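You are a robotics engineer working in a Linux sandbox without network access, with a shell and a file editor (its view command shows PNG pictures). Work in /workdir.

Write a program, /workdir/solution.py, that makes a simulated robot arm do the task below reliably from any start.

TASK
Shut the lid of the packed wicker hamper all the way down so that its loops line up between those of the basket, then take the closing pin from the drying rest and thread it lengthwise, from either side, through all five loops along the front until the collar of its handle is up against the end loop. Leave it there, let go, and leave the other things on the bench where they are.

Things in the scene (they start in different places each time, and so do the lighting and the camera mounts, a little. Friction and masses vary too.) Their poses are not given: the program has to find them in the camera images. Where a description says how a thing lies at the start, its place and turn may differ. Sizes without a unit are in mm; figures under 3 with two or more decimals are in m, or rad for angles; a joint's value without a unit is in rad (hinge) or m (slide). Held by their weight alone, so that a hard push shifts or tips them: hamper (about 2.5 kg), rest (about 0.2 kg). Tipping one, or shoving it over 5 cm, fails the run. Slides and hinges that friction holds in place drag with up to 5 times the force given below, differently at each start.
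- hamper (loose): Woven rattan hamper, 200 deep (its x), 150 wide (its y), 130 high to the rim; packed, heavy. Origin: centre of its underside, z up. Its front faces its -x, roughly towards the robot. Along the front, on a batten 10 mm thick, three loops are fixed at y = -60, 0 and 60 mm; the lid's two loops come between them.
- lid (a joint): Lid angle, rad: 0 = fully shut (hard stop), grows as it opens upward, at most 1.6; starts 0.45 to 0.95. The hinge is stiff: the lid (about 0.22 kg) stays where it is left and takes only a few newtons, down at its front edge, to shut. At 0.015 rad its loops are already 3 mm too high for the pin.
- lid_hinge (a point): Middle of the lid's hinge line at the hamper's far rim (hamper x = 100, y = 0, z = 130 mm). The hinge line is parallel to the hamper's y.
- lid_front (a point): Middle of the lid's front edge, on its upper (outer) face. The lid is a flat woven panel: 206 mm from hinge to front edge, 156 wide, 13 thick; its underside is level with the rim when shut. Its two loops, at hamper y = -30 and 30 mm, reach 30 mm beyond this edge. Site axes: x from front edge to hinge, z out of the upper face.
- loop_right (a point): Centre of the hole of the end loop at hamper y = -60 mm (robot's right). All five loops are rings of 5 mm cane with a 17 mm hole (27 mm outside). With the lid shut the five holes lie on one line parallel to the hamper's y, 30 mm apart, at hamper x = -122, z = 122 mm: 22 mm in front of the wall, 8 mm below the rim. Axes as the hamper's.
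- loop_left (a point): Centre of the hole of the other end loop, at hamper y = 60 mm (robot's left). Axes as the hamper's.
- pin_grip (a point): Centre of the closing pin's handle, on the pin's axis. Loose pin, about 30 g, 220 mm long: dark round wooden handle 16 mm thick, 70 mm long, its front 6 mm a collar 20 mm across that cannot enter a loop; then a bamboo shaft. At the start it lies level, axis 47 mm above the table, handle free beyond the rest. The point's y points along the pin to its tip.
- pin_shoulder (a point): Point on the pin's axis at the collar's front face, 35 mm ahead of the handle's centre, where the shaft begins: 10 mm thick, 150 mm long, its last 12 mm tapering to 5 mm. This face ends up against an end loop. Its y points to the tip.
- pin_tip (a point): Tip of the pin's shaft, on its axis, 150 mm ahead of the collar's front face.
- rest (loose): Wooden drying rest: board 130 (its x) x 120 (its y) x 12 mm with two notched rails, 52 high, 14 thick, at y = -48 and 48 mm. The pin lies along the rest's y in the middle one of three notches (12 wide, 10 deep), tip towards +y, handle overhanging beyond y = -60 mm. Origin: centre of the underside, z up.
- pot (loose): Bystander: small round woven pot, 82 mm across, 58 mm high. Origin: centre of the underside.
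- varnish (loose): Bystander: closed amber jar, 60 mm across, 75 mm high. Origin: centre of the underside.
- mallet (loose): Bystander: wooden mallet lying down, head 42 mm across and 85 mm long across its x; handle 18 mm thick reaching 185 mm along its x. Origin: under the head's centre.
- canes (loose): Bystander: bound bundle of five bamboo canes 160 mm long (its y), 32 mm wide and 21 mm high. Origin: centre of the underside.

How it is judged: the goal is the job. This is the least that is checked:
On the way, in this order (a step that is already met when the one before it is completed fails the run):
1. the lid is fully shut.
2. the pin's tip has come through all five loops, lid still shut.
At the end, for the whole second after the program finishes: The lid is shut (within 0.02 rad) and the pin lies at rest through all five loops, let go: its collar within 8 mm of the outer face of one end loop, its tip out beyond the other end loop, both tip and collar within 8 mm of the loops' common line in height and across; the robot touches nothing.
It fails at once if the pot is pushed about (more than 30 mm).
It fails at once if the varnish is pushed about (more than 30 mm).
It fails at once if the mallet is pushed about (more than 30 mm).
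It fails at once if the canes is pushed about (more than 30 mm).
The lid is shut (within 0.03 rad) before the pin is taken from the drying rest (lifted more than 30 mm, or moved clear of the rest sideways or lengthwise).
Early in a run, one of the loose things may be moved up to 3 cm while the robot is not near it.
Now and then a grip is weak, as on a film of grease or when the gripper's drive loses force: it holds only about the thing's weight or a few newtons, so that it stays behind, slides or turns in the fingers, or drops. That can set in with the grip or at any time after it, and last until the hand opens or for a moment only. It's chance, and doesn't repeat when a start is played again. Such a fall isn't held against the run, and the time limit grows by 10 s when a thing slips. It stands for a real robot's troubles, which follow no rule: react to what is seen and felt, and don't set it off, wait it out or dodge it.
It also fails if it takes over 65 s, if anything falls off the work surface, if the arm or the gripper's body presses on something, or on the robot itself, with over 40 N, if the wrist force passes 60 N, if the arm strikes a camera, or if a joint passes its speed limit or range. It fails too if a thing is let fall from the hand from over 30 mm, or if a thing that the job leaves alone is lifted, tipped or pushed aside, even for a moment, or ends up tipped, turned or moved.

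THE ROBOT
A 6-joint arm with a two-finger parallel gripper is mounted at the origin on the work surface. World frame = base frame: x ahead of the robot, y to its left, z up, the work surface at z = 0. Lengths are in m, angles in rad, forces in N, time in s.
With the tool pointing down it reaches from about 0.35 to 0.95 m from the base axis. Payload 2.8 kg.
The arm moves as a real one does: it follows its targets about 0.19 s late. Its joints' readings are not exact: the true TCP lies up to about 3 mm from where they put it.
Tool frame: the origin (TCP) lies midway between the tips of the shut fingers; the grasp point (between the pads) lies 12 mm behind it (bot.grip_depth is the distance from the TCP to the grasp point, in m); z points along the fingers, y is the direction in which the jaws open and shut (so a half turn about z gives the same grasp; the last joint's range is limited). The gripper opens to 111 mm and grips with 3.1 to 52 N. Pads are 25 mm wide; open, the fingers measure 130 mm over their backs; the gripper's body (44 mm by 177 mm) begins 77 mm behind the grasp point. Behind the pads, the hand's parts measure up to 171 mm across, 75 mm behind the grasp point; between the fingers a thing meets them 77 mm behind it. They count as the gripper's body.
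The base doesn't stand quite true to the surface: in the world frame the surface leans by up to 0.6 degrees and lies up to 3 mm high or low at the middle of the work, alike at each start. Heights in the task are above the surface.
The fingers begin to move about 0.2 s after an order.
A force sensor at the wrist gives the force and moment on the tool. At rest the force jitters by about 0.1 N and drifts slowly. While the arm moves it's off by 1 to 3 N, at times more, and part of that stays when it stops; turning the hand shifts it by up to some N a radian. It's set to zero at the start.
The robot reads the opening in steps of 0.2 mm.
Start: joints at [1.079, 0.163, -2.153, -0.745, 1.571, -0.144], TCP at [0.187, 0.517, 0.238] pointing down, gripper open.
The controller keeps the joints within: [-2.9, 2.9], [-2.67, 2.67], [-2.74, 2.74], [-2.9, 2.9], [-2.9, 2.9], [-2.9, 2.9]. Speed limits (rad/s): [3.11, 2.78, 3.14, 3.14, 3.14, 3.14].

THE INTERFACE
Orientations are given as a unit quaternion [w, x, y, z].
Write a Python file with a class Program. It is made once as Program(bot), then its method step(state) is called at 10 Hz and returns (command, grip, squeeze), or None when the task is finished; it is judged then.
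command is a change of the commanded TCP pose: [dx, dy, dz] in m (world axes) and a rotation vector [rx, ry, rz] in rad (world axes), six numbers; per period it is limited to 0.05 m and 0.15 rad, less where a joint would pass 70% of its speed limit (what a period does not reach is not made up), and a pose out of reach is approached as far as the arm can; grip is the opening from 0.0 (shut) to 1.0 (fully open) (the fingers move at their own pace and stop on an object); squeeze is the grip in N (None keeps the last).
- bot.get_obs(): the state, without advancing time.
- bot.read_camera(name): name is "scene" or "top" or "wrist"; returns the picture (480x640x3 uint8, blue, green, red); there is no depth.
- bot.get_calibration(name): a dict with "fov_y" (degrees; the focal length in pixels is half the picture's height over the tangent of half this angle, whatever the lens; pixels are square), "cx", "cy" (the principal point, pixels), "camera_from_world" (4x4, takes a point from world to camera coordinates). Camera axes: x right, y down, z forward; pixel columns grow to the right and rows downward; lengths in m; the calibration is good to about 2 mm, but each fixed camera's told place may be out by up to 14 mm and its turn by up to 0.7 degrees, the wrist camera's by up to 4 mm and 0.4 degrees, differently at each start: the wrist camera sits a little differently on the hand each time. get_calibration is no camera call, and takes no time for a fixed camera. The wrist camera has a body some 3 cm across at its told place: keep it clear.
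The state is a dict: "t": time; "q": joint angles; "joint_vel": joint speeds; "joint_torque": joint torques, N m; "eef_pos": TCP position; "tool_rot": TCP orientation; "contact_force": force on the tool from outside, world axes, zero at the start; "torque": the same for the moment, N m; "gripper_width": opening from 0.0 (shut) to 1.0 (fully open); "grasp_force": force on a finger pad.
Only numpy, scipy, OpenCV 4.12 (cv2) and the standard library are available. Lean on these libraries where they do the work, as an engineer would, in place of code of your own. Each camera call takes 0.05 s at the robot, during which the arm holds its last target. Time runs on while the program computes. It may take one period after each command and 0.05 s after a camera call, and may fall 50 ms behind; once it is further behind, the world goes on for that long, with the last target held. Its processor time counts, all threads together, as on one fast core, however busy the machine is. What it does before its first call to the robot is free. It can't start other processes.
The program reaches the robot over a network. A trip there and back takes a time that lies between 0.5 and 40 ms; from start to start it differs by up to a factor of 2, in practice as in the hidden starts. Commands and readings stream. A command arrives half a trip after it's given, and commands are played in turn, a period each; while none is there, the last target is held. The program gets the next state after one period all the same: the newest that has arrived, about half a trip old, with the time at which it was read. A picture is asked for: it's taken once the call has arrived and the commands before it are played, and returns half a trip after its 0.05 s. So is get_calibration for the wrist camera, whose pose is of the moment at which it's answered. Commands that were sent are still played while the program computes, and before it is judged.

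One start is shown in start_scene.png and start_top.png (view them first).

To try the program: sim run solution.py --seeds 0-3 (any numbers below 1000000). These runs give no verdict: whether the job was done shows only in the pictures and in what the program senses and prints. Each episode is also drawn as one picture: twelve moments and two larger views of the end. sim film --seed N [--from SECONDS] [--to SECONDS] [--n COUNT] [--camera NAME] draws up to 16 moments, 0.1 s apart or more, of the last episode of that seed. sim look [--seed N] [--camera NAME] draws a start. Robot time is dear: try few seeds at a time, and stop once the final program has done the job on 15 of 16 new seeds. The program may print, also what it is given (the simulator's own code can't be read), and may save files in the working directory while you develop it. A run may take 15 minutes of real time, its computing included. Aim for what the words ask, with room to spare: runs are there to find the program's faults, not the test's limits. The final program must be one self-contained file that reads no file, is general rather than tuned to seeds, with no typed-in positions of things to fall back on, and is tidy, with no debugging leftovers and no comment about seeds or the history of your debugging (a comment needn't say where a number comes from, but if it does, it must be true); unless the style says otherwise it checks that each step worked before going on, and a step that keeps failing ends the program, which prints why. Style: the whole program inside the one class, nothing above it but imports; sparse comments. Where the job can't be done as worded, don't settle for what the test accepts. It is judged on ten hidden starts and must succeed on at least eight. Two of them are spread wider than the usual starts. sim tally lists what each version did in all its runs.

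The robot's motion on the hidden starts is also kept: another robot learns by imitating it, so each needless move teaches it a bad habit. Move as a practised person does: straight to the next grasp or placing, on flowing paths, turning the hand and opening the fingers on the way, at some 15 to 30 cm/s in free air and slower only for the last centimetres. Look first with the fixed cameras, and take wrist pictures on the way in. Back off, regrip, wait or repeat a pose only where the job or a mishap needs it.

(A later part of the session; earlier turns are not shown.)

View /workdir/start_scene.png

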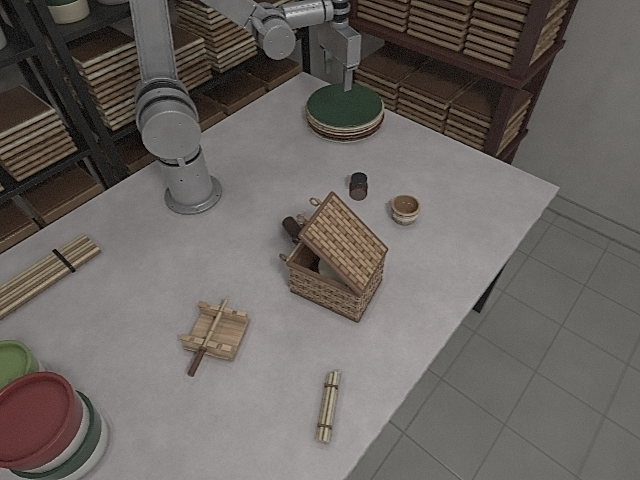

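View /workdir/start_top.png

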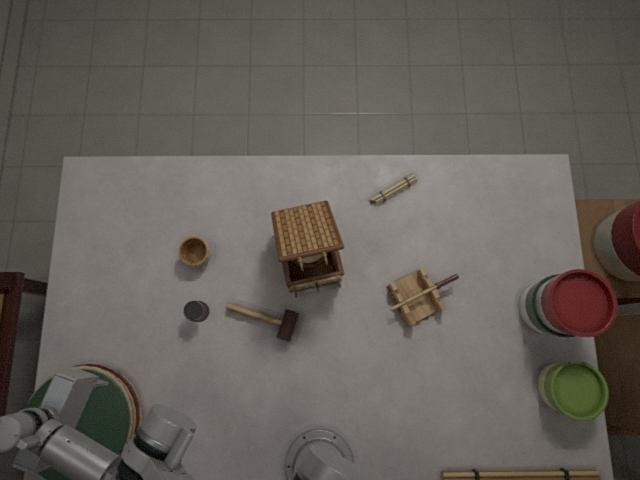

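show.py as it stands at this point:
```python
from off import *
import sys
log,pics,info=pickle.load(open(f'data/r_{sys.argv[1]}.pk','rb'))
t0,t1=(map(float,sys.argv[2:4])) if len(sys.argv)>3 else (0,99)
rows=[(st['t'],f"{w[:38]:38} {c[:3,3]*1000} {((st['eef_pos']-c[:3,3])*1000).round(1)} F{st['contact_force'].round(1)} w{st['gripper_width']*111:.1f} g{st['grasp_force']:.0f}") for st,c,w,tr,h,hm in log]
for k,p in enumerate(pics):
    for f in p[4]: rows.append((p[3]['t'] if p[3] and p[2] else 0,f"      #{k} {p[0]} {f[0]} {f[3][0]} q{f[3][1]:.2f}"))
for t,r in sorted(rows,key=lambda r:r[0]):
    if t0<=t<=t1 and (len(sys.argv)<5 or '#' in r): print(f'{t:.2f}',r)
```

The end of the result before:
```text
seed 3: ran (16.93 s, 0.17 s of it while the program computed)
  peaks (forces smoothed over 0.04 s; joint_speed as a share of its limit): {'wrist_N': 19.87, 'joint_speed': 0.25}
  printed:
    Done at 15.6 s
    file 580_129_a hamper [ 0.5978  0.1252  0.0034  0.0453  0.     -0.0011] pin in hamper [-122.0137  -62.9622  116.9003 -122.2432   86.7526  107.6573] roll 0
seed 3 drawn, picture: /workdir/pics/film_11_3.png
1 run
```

```bash
cd /workdir; python3 show.py 580_129_a
```

View /workdir/pics/film_11_3.png

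```text
0.00 shut_lid/reach                         [193.6373 510.627  238.6277] [-6.4  6.  -0.8] F[0. 0. 0.] w111.0 g0
0.00       #2 wrist survey [-0.001  -0.0013  0.0011] q0.98
0.00       #2 wrist <genexpr> [ 0.5686  0.1322  0.0002 -0.2901  0.7935 -0.0001] q0.27
0.00       #2 wrist <genexpr> [ 0.5817  0.128   0.0003  0.0437  0.4847 -0.0001] q0.89
0.00       #2 wrist <genexpr> [ 0.5813  0.1246 -0.      0.0518  0.6787  0.0001] q0.87
0.00       #2 wrist <genexpr> [0.5789 0.1292 0.0005 0.0394 0.4646 0.0001] q0.75
0.00       #2 wrist <genexpr> [0.5789 0.1292 0.0004 0.0406 0.4671 0.0001] q0.73
0.00       #2 wrist <genexpr> [ 0.5809  0.1297 -0.      0.0456  1.0044  0.    ] q0.59
0.38 shut_lid/reach                         [206.478  498.5401 240.2313] [-19.2  18.1  -2.4] F[ 0.  -0.1 -0. ] w111.0 g0
0.47 shut_lid/reach                         [225.739  480.4098 242.6366] [-36.3  35.5  -4.3] F[-1.1 -1.2 -0.4] w111.0 g0
0.57 shut_lid/reach                         [245.7133 461.608  245.1311] [-47.1  47.7  -5.1] F[-1.9  1.3  1.2] w103.5 g0
0.68 shut_lid/reach                         [265.6877 442.8062 247.6255] [-52.2  53.8  -4.9] F[-0.7  1.5 -0.3] w91.7 g0
0.78 shut_lid/reach                         [285.662  424.0044 250.1199] [-53.8  56.2  -4.2] F[-1.  -0.7 -1.9] w79.4 g0
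0.88 shut_lid/reach                         [305.6363 405.2026 252.6143] [-54.   56.9  -3.7] F[ 1.4  1.6 -0.4] w67.2 g0
0.97 shut_lid/reach                         [325.6107 386.4008 255.1088] [-53.9  57.1  -3.5] F[ 0.4  0.9 -1.4] w54.8 g0
1.07 shut_lid/reach                         [345.585  367.599  257.6032] [-53.7  57.1  -3.4] F[-0.2  0.4 -2. ] w42.4 g0
1.18 shut_lid/reach                         [365.5594 348.7972 260.0976] [-53.5  57.1  -3.3] F[ 0.5  0.1 -0. ] w30.3 g0
1.27 shut_lid/reach                         [385.5337 329.9954 262.592 ] [-53.4  56.9  -3.4] F[-0.6  0.2 -0.4] w17.9 g0
1.38 shut_lid/reach                         [405.5081 311.1936 265.0865] [-54.3  56.1  -4.7] F[-0.9 -0.5  1.8] w5.5 g0
1.48 shut_lid/reach                         [425.4824 292.3918 267.5809] [-56.4  54.5  -7.6] F[ 1.5 -0.1 -0.6] w0.7 g0
1.57 shut_lid/reach                         [445.4568 273.59   270.0753] [-56.8  54.3  -7.6] F[-1.  -1.2  0.3] w0.4 g0
1.68 shut_lid/reach                         [465.4311 254.7882 272.5697] [-56.5  54.5  -5.1] F[ 1.2 -0.7  0.8] w0.4 g0
1.77 shut_lid/reach                         [484.532  235.9738 275.2395] [-55.4  54.7  -3.3] F[ 0.6 -0.3  0.6] w0.4 g0
1.82       #3 wrist <genexpr> [ 0.574   0.1326  0.0003  0.0457  0.4646 -0.0001] q0.91
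1.93 shut_lid/reach                         [501.8504 218.915  277.6601] [-45.9  46.1  -2.7] F[ 0.7 -1.4 -1.2] w0.4 g0
2.02 shut_lid/reach                         [511.458  202.4595 276.155 ] [-40.6  47.9   0.6] F[-1.9  0.8  0.7] w0.4 g0
2.12 shut_lid/reach                         [517.3156 187.0793 271.933 ] [-29.8  47.2   7.4] F[-0.3 -0.3  1.3] w0.4 g0
2.18       #4 wrist <genexpr> [ 0.5984  0.1254  0.0032  0.0491  0.4647 -0.0001] q0.76
2.28 shut_lid/reach                         [523.1733 171.6991 267.7109] [-17.3  38.9  11.2] F[1.4 0.1 0.1] w0.4 g0
2.38 shut_lid/reach                         [529.0309 156.3189 263.4889] [-18.   42.1  12.7] F[-1.   1.1  1.4] w0.4 g0
2.48 shut_lid/reach                         [535.3252 140.7988 260.5974] [-17.8  43.9  13.5] F[-0.6 -0.7 -0.6] w0.4 g0
2.53       #5 wrist <genexpr> [0.5972 0.1254 0.0047 0.0463 0.4854 0.    ] q0.84
2.53       #5 wrist <genexpr> [ 0.5972  0.1254  0.0048  0.0463  0.4857 -0.0001] q0.82
2.53       #5 wrist <genexpr> [0.5972 0.1253 0.004  0.0479 0.534  0.0006] q0.79
2.63 shut_lid/reach                         [541.6194 125.2788 257.7059] [-13.6  39.4  13.4] F[ 1.5  0.3 -1.6] w0.4 g0
2.73 shut_lid/reach                         [547.6514 110.4054 254.9348] [-15.2  41.7  11.7] F[1.  0.7 0.4] w0.4 g0
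2.83 shut_lid/press_lid                     [546.7252 102.9742 240.4052] [-8.9 34.8 22. ] F[0.4 0.4 0.6] w0.4 g0
2.88       #6 wrist <genexpr> [ 0.5978  0.1251  0.0035  0.0469  0.4931 -0.0017] q0.75
2.88       #6 wrist <genexpr> [ 0.598   0.125   0.0033  0.0468  0.4932 -0.0015] q0.77
2.88       #6 wrist <genexpr> [ 0.597   0.1253  0.0047  0.0459  0.4906 -0.001 ] q0.78
2.98 shut_lid/press_lid                     [540.9308 102.7083 230.6017] [ 4.2 14.5 25.6] F[ 0.3 -0.4 -0.5] w0.4 g0
3.08 shut_lid/press_lid                     [535.3601 102.4527 219.6174] [12.2  6.6 30.6] F[-1.7 -0.5 -0.5] w0.4 g0
3.18 shut_lid/press_lid                     [530.5472 102.2318 208.3052] [14.   2.4 30.7] F[-0.4 -0.1 -0.9] w0.4 g0
3.28 shut_lid/press_lid                     [526.2467 102.0345 196.7913] [14.3  1.4 32.2] F[-1.1  1.   6.4] w0.4 g2
3.38 shut_lid/press_lid                     [522.4927 101.8622 185.0721] [13.5  1.1 33.8] F[-3.8 -0.1  6.3] w0.4 g2
3.48 shut_lid/press_lid                     [519.5345 101.7265 173.1229] [11.8  0.8 34.6] F[-3.2  0.9  6.8] w0.4 g2
3.58 shut_lid/press_lid                     [517.6289 101.639  162.645 ] [ 9.5  0.7 33.4] F[-5.   0.3  6.2] w0.4 g2
3.68 shut_lid/press_lid                     [516.7795 101.6    156.3111] [ 6.7  0.5 27.8] F[-3.4  0.1  6.3] w0.4 g2
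3.78 shut_lid/press_lid                     [516.3763 101.5815 152.4979] [ 4.1  0.4 20.1] F[-2.8 -0.4  5.7] w0.4 g2
3.88 shut_lid/press_lid                     [516.2829 101.5772 151.4868] [ 2.2  0.3 11.6] F[-2.4  0.4  4.3] w0.4 g2
3.98 shut_lid/press_lid                     [516.2829 101.5772 150.4868] [1.2 0.3 6.4] F[-0.9 -0.7  4.4] w0.4 g2
4.08 shut_lid/press_lid                     [516.2829 101.5772 149.4868] [0.8 0.2 4.3] F[-1.2 -0.2  4.3] w0.4 g2
4.18 shut_lid/press_lid                     [516.2829 101.5772 148.4868] [0.7 0.2 4.1] F[-1.6 -0.3  4. ] w0.4 g2
4.28 shut_lid/press_lid                     [516.2829 101.5772 147.4868] [0.6 0.2 4.2] F[-2.3 -0.4  4.6] w0.4 g2
4.38 shut_lid/press_lid                     [516.2829 101.5772 146.4868] [0.5 0.2 4. ] F[-3.  -1.   4.6] w0.4 g2
4.48 shut_lid/press_lid                     [516.2829 101.5772 145.4868] [0.3 0.2 3.7] F[-3.1 -0.5  4.8] w0.4 g2
4.58 shut_lid/press_lid                     [516.2829 101.5772 144.4868] [0.2 0.2 3.4] F[-3.5 -0.8  4.9] w0.4 g2
4.68 shut_lid/press_lid                     [516.2829 101.5772 143.4868] [0.1 0.1 3.3] F[-3.9 -0.8  4.7] w0.4 g2
4.78 shut_lid/press_lid                     [516.2829 101.5772 142.4868] [0.2 0.2 3.3] F[-4.1 -1.   4.6] w0.4 g2
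4.88 shut_lid/press_lid                     [516.2829 101.5772 143.6885] [0.2 0.2 1.2] F[-10.1  -0.8  14. ] w0.4 g7
4.98 pick_pin/reach                         [516.2829 101.5772 152.6885] [ 1.1  0.2 -7.8] F[-9.2 -1.4 16.7] w0.4 g9
5.03       #7 wrist shut_lid [ 0.5978  0.1252  0.0034  0.0453  0.     -0.0011] q0.88
5.19 pick_pin/reach                         [516.2829 101.5772 170.6885] [  1.2   0.2 -25.8] F[-8.9 -1.6 17.5] w0.4 g9
5.29 pick_pin/reach                         [516.8857  94.3283 183.4897] [ -1.    7.4 -38.5] F[ 4.2 -0.1  2.7] w0.4 g2
5.39 pick_pin/reach                         [518.0796  79.9684 190.9   ] [ -7.1  21.6 -41.1] F[-0.2 -0.  -0.8] w0.4 g0
5.49 pick_pin/reach                         [519.8527  58.644  192.7264] [ -7.3  40.5 -27.8] F[ 0.6  0.1 -0.9] w0.4 g0
5.59 pick_pin/reach                         [522.1333  31.2159 189.3656] [ -7.6  59.3 -11.3] F[ 0.1  0.6 -0.2] w8.0 g0
5.69 pick_pin/reach                         [524.4138   3.7879 186.0049] [-8.1 71.2 -1.2] F[-0.8  1.4  1.4] w19.9 g0
5.79 pick_pin/reach                         [526.6944 -23.6401 182.6442] [-8.  76.7  3.6] F[-0.5  0.1 -1.8] w32.1 g0
5.89 pick_pin/reach                         [528.975  -51.0682 179.2834] [-8.4 78.6  6.5] F[-1.4  1.9  0.7] w40.5 g0
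5.99 pick_pin/reach                         [531.2555 -78.4962 175.9227] [-10.   79.5   6.5] F[-1.7  0.8 -0.5] w41.8 g0
6.09 pick_pin/reach                         [ 533.5361 -105.9242  172.562 ] [-10.   79.9   6.5] F[-0.4 -0.4 -0.2] w42.0 g0
6.19 pick_pin/reach                         [ 535.8167 -133.3523  169.2013] [-9.9 80.2  6.3] F[-0.  -1.3  0.3] w42.0 g0
6.29 pick_pin/reach                         [ 538.0972 -160.7803  165.8405] [-9.8 80.5  6.3] F[-1.3  1.5 -0.4] w42.0 g0
6.39 pick_pin/reach                         [ 540.3778 -188.2083  162.4798] [-9.7 80.7  6.3] F[ 0.3  1.2 -1.8] w42.0 g0
6.49 pick_pin/reach                         [ 542.6584 -215.6364  159.1191] [-9.5 80.9  6.3] F[-0.3 -0.3 -0.2] w42.0 g0
6.59 pick_pin/reach                         [ 544.9389 -243.0644  155.7584] [-9.3 81.1  6.5] F[0.2 0.6 1.8] w42.0 g0
6.69 pick_pin/reach                         [ 547.2195 -270.4925  152.3976] [-8.5 81.   7.1] F[ 0.1  2.4 -1.2] w42.0 g0
6.79 pick_pin/reach                         [ 549.4396 -297.1931  149.1261] [-7.2 79.8  8.1] F[ 1.   0.4 -2.1] w42.0 g0
6.89 pick_pin/reach                         [ 551.4502 -321.3749  146.1631] [-6.4 76.4  8.2] F[ 0.3 -0.6 -2.6] w42.0 g0
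6.99 pick_pin/reach                         [ 553.2503 -343.0242  143.5104] [-5.9 71.1  7.4] F[ 2.1  0.1 -1.9] w42.0 g0
7.09 pick_pin/reach                         [ 555.1914 -358.4897  134.4202] [-5.8 60.9 13.1] F[1.9 0.3 0.2] w42.0 g0
7.09       #8 scene sight_hamper [ 0.6035  0.1211  0.0034  0.0546  0.0001 -0.0012] q0.76
7.14       #9 wrist track_pin [ 0.5663 -0.4017  0.038   1.9249  0.0002] q0.69
7.14       #9 wrist track_pin [ 0.5629 -0.3908  0.0511  1.9249  0.0032] q0.81
7.24 pick_pin/reach                         [ 557.2224 -367.4631  119.2093] [-5.7 38.4 23.3] F[ 0.9 -0.2 -1.2] w42.0 g0
7.34 pick_pin/reach                         [ 559.2565 -375.5685  103.2784] [-5.5 31.5 35.8] F[-0.3 -1.2  1.2] w42.0 g0
7.44 pick_pin/reach                         [ 561.5123 -383.5696   87.3345] [-6.8 27.9 41.4] F[-0.4 -0.4 -0.1] w42.0 g0
7.49       #10 wrist track_pin [ 0.5632 -0.3903  0.0517  1.9268  0.005 ] q0.91
7.59 pick_pin                               [ 562.1958 -385.9942   78.2534] [-6.  18.3 28.7] F[-0.4  0.  -0.8] w42.0 g0
7.69 pick_pin                               [ 562.5559 -387.2713   70.3653] [-4.5 13.1 25. ] F[-0.7 -0.9 -0.6] w42.0 g0
7.79 pick_pin                               [ 562.9159 -388.5484   62.4772] [-3.4  9.3 21.7] F[-1.  -1.5 -0.1] w42.0 g0
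7.89 pick_pin                               [ 563.276  -389.8255   54.5891] [-2.3  6.9 20.7] F[-0.5 -0.8  1. ] w42.0 g0
7.99 pick_pin                               [ 563.636  -391.1025   46.701 ] [-1.5  5.3 21.6] F[-1.1 -0.1  0.1] w42.0 g0
8.09 pick_pin                               [ 563.8911 -392.0072   41.1132] [-0.8  4.2 20.3] F[0.3 0.1 0.3] w42.0 g0
8.19 pick_pin                               [ 563.931  -392.1488   40.2385] [-0.4  2.8 13.4] F[-0.4 -0.9 -0.4] w42.0 g0
8.29 pick_pin/grip                          [ 563.931  -392.1488   40.2385] [-0.3  1.8  6. ] F[-0.6  0.3  0.6] w42.0 g0
8.39 pick_pin/grip                          [ 563.931  -392.1488   40.2385] [-0.4  1.3  1.4] F[-0.6 -1.   0.1] w42.0 g0
8.49 pick_pin/grip                          [ 563.931  -392.1488   40.2385] [-0.1  0.8  0.5] F[-0.1 -0.2 -0.7] w42.0 g0
8.59 pick_pin/grip                          [ 563.931  -392.1488   40.2385] [0.3 0.3 1. ] F[ 0.  -0.  -0.5] w34.5 g0
8.69 pick_pin/grip                          [ 563.931  -392.1488   40.2385] [0.3 0.3 1.1] F[-0.1  0.2 -0.5] w22.8 g0
8.79 pick_pin/grip                          [ 563.931  -392.1488   40.2385] [0.3 0.2 1.1] F[-0.   0.3 -0.4] w15.5 g25
8.89 carry_pin/reach                        [ 563.931  -392.1488   49.2385] [ 0.3  0.2 -7.9] F[-0.   0.3 -0.6] w15.5 g25
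8.95       #11 wrist grip [ 0.0025  0.0008  0.0104 -0.0059  0.0058] q0.92
8.95       #11 wrist grip [ 0.0025  0.0009  0.0103 -0.0068  0.0074] q0.92
9.05 carry_pin/reach                        [ 563.931  -392.1488   64.2385] [  0.3   0.2 -22.9] F[-0.2  0.4 -0.7] w15.5 g25
9.15 carry_pin/reach                        [ 561.4661 -384.3205   76.2806] [  2.7  -7.6 -34.2] F[ 0.6 -0.5 -0.8] w15.5 g25
9.30 carry_pin/reach                        [ 556.5799 -368.8026   84.9633] [  7.8 -23.4 -28.5] F[-0.6 -1.2  0.2] w15.5 g25
9.30       #12 scene sight_hamper [ 0.6027  0.1215  0.0034  0.0575  0.0002 -0.0012] q0.89
9.35       #13 wrist check_grip [ 0.0025  0.0008  0.0102 -0.0067  0.0151] q0.90
9.45 carry_pin/reach                        [ 549.3256 -345.764    89.8621] [ 14.5 -45.9 -13.4] F[-0.5 -1.3  0.8] w15.5 g25
9.55 carry_pin/reach                        [ 541.2664 -320.1687   93.272 ] [ 17.1 -62.5 -11.4] F[-0.  -2.2  0.7] w15.5 g25
9.65 carry_pin/reach                        [ 533.2071 -294.5735   96.6819] [ 17.9 -69.3 -11.9] F[-1.1 -1.  -1. ] w15.5 g25
9.70       #14 wrist check_grip [ 0.0025  0.0007  0.0102 -0.0062  0.016 ] q0.90
9.80 carry_pin/reach                        [ 525.1766 -269.0697  100.0796] [ 17.4 -64.7  -7.7] F[-0.8  0.4  0.5] w15.5 g25
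9.90 carry_pin/reach                        [ 517.8853 -245.9135  103.1645] [ 18.7 -68.6  -8.1] F[ 0.4 -1.6  0.6] w15.5 g25
10.00 carry_pin/reach                        [ 511.3371 -225.1172  105.9351] [ 17.6 -66.1  -8.8] F[-0.3 -0.6 -2.6] w15.5 g25
10.06       #15 wrist check_grip [ 0.0025  0.0008  0.0102 -0.0069  0.0162] q0.87
10.16 carry_pin/reach                        [ 505.5368 -206.6961  108.3892] [ 13.8 -51.9  -5.4] F[-0.3 -0.3 -1.6] w15.5 g25
10.26 carry_pin/reach                        [ 500.4907 -190.6703  110.5242] [ 13.7 -51.7  -5.6] F[ 0.7 -1.8  0.5] w15.5 g25
10.36 carry_pin/reach                        [ 496.2075 -177.0672  112.3365] [ 12.  -47.4  -5.8] F[-1.2 -0.7 -1. ] w15.5 g25
10.41       #16 wrist check_grip [ 0.0025  0.0007  0.0103 -0.0063  0.0133] q0.88
10.51 carry_pin/reach                        [ 492.6996 -165.9266  113.8207] [  8.7 -35.4  -3.5] F[-1.2  0.9  0.1] w15.5 g25
10.61 carry_pin/reach                        [ 489.987  -157.312   114.9683] [  7.8 -32.5  -3.2] F[-0.2 -1.6 -1.4] w15.5 g25
10.71 thread_pin/push_pin                    [ 489.2098 -154.8465  115.2973] [  4.7 -23.4  -2.4] F[ 1.  -0.1 -1.5] w15.5 g25
10.81 thread_pin/push_pin                    [ 489.0285 -150.8506  115.2927] [  2.6 -16.6  -0.6] F[-0.7  1.2 -1.2] w15.5 g25
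10.91 thread_pin/push_pin                    [ 488.8471 -146.8547  115.2881] [  1.3 -13.1   0.6] F[-0.3 -0.3 -0.3] w15.5 g25
11.01 thread_pin/push_pin                    [ 488.6658 -142.8588  115.2835] [  0.9 -11.9   0.7] F[ 0.6  0.  -0.8] w15.5 g25
11.06       #17 wrist check_grip [ 0.0025  0.0008  0.0101 -0.0066  0.0152] q0.92
11.16 thread_pin/push_pin                    [ 488.4845 -138.8629  115.2789] [ 0.4 -9.7  0.2] F[-0.2 -0.  -1.1] w15.5 g25
11.26 thread_pin/push_pin                    [ 488.3032 -134.867   115.2743] [  0.4 -10.5   0.1] F[-0.1 -0.2 -0.9] w15.5 g25
11.36 thread_pin/push_pin                    [ 488.1218 -130.8711  115.2697] [  0.4 -10.7   0.2] F[-0.2  0.1 -0.3] w15.5 g25
11.46 thread_pin/push_pin                    [ 487.9405 -126.8753  115.2651] [  0.5 -10.7   0.3] F[-1.  -0.4 -0.9] w15.5 g25
11.56 thread_pin/push_pin                    [ 487.7592 -122.8794  115.2605] [  0.6 -10.7   0.4] F[-0.4  0.  -0.5] w15.5 g25
11.62       #18 wrist check_grip [ 0.0025  0.0007  0.0101 -0.0059  0.0179] q0.92
11.72 thread_pin/push_pin                    [ 487.5779 -118.8835  115.2559] [ 0.5 -9.   0.4] F[-0.4  0.3 -0.8] w15.5 g25
11.82 thread_pin/push_pin                    [ 487.3965 -114.8876  115.2513] [  0.6 -10.1   0.4] F[-0.4 -0.5 -1.6] w15.5 g25
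11.92 thread_pin/push_pin                    [ 487.2152 -110.8917  115.2467] [  0.6 -10.6   0.3] F[ 0.7 -0.1 -0.5] w15.5 g25
12.02 thread_pin/push_pin                    [ 486.9206 -104.3984  115.2392] [  0.6 -13.1   0.2] F[ 0.2 -0.4 -0.9] w15.5 g25
12.12 thread_pin/push_pin                    [486.5579 -96.4066 115.23  ] [  0.8 -17.    0.2] F[0.2 0.  0. ] w15.5 g25
12.17       #19 wrist check_grip [ 0.0024  0.0008  0.01   -0.0067  0.0171] q0.90
12.27 thread_pin/push_pin                    [486.1953 -88.4149 115.2208] [  0.9 -17.9   0.2] F[-0.4 -0.2 -0.1] w15.5 g25
12.37 thread_pin/push_pin                    [485.8326 -80.4231 115.2116] [  1.  -20.5   0.1] F[-0.4 -0.4 -0.9] w15.5 g25
12.47 thread_pin/push_pin                    [485.47   -72.4313 115.2025] [  1.  -21.4   0.1] F[-0.5 -0.5 -1.2] w15.5 g25
12.57 thread_pin/push_pin                    [485.1073 -64.4396 115.1933] [  1.  -21.6   0.1] F[ 0.4 -0.6 -0.5] w15.5 g25
12.67 thread_pin/push_pin                    [484.7447 -56.4478 115.1841] [  1.1 -21.6   0.1] F[-0.1  0.2 -0.1] w15.5 g25
12.72       #20 wrist check_grip [ 0.0025  0.0009  0.0102 -0.0067  0.012 ] q0.85
12.82 thread_pin/push_pin                    [484.382  -48.456  115.1749] [  1.  -18.6   0.1] F[-0.6 -0.4 -0.8] w15.5 g25
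12.92 thread_pin/push_pin                    [484.0194 -40.4642 115.1657] [  1.1 -20.6   0.1] F[ 1.5  0.2 -0.9] w15.5 g25
13.02 thread_pin/push_pin                    [483.6567 -32.4725 115.1565] [  1.  -21.3   0. ] F[ 0.6  0.  -0.4] w15.5 g25
13.12 thread_pin/push_pin                    [483.2941 -24.4807 115.1473] [  1.  -21.5  -0. ] F[-0.5 -0.6 -0.7] w15.5 g25
13.22 thread_pin/push_pin                    [482.9314 -16.4889 115.1381] [  1.  -21.5   0. ] F[-1.  -0.4 -0.5] w15.5 g25
13.27       #21 wrist check_grip [ 0.0025  0.0009  0.0103 -0.0066  0.0108] q0.77
13.37 thread_pin/push_pin                    [482.5687  -8.4972 115.1289] [  0.9 -18.7   0. ] F[ 0.2 -0.8  0.5] w15.5 g25
13.47 thread_pin/push_pin                    [482.2061  -0.5054 115.1197] [  1.  -20.6   0. ] F[ 0.7 -0.5 -0.4] w15.5 g25
13.57 thread_pin/push_pin                    [481.8729   6.8381 115.1113] [  0.9 -20.7  -0. ] F[-1.3 -0.6 -2.3] w15.5 g25
13.67 thread_pin/push_pin                    [481.6396  11.9785 115.1054] [  0.8 -18.1   0. ] F[-0.4 -0.8 -0.6] w15.5 g25
13.77 thread_pin/push_pin                    [481.4763  15.5768 115.1012] [  0.7 -14.    0. ] F[-1.2 -1.3  0.5] w15.5 g25
13.87 thread_pin/push_pin                    [481.362   18.0956 115.0983] [  0.4 -10.1   0. ] F[-0.7 -0.9 -0.7] w15.5 g25
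13.97 thread_pin/push_pin                    [481.282   19.8588 115.0963] [ 0.3 -7.1  0. ] F[-0.5 -0.1 -1. ] w15.5 g25
14.07 thread_pin/push_pin                    [481.2767  19.977  115.0962] [ 0.1 -3.8 -0. ] F[-1.5  0.1 -0.3] w15.5 g25
14.17 thread_pin/push_pin                    [481.2767  19.977  115.0962] [ 0.  -1.4 -0. ] F[-0.4  0.1 -0.6] w15.5 g25
14.27 let_go/release                         [481.2767  19.977  115.0962] [-0.  -0.2  0. ] F[-0.5  0.2 -0.7] w15.5 g25
14.32       #22 wrist check_grip [ 0.0024  0.0009  0.0102 -0.0073  0.0084] q0.63
14.32       #22 wrist check_grip [ 0.0025  0.0007  0.0088 -0.0088  0.0714] q0.76
14.32       #22 wrist check_grip [-0.0035  0.001   0.0069 -0.0064 -0.1419] q0.45
14.32       #22 wrist check_grip [ 0.0039  0.0005  0.0079 -0.0119  0.2263] q0.61
14.32       #22 wrist check_grip [ 0.0058  0.0003  0.0089 -0.0123  0.3556] q0.41
14.32       #22 wrist check_grip [ 0.0021 -0.0003  0.0052 -0.0134  0.6551] q0.44
14.32       #22 wrist check_grip [ 0.008  -0.0003  0.0119 -0.0096  1.0222] q0.28
14.32       #22 wrist check_grip [ 0.0046  0.0002  0.0126 -0.0066  1.3119] q0.21
14.48 let_go/release                         [481.2767  19.977  115.0962] [-0.1  0.3 -0. ] F[ 0.  -0.3 -0.9] w15.5 g25
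14.58 let_go/release                         [481.2767  19.977  115.0962] [-0.1  0.3 -0. ] F[-0.  -0.3 -0.7] w15.5 g25
14.68 let_go/reach                           [481.2767  19.977  124.0962] [-0.1  0.4 -9. ] F[-0.2 -0.2 -0.5] w23.0 g0
14.78 let_go/reach                           [481.2767  19.977  142.0962] [  0.    0.4 -26.7] F[-0.2 -0.5 -1.1] w26.5 g0
14.88 let_go/reach                           [481.2767  19.977  158.2114] [ -0.8   0.5 -39.7] F[-0.6 -0.4 -0.2] w27.0 g0
14.98 let_go/reach                           [481.2767  19.977  171.6552] [ -4.6   1.  -45.2] F[-0.5  0.1 -1.4] w27.0 g0
15.08 let_go/reach                           [481.2767  19.977  182.3725] [ -3.4   0.8 -39.6] F[-0.8 -1.3  0.1] w27.0 g0
15.18 let_go/reach                           [481.2767  19.977  190.2684] [ -2.3   0.6 -30.9] F[0.6 0.9 1.3] w27.0 g0
15.28 let_go/reach                           [481.2767  19.977  195.0962] [ -2.    0.6 -22.5] F[-1.3 -0.5 -0.3] w27.0 g0
15.38 let_go/halt                            [481.2767  19.977  196.5445] [ -2.1   0.6 -14. ] F[ 0.9  0.5 -0.1] w27.0 g0
15.48 let_go/halt                            [481.2767  19.977  196.979 ] [-2.1  0.6 -7.3] F[ 0.2  0.  -0. ] w27.0 g0
15.58                                        [481.2767  19.977  196.979 ] [-1.4  0.5 -3. ] F[-0.3  0.4 -0.6] w27.0 g0
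15.63       #23 wrist let_go [0.4804 0.022  0.1225 1.6177 0.0628] q0.51
```

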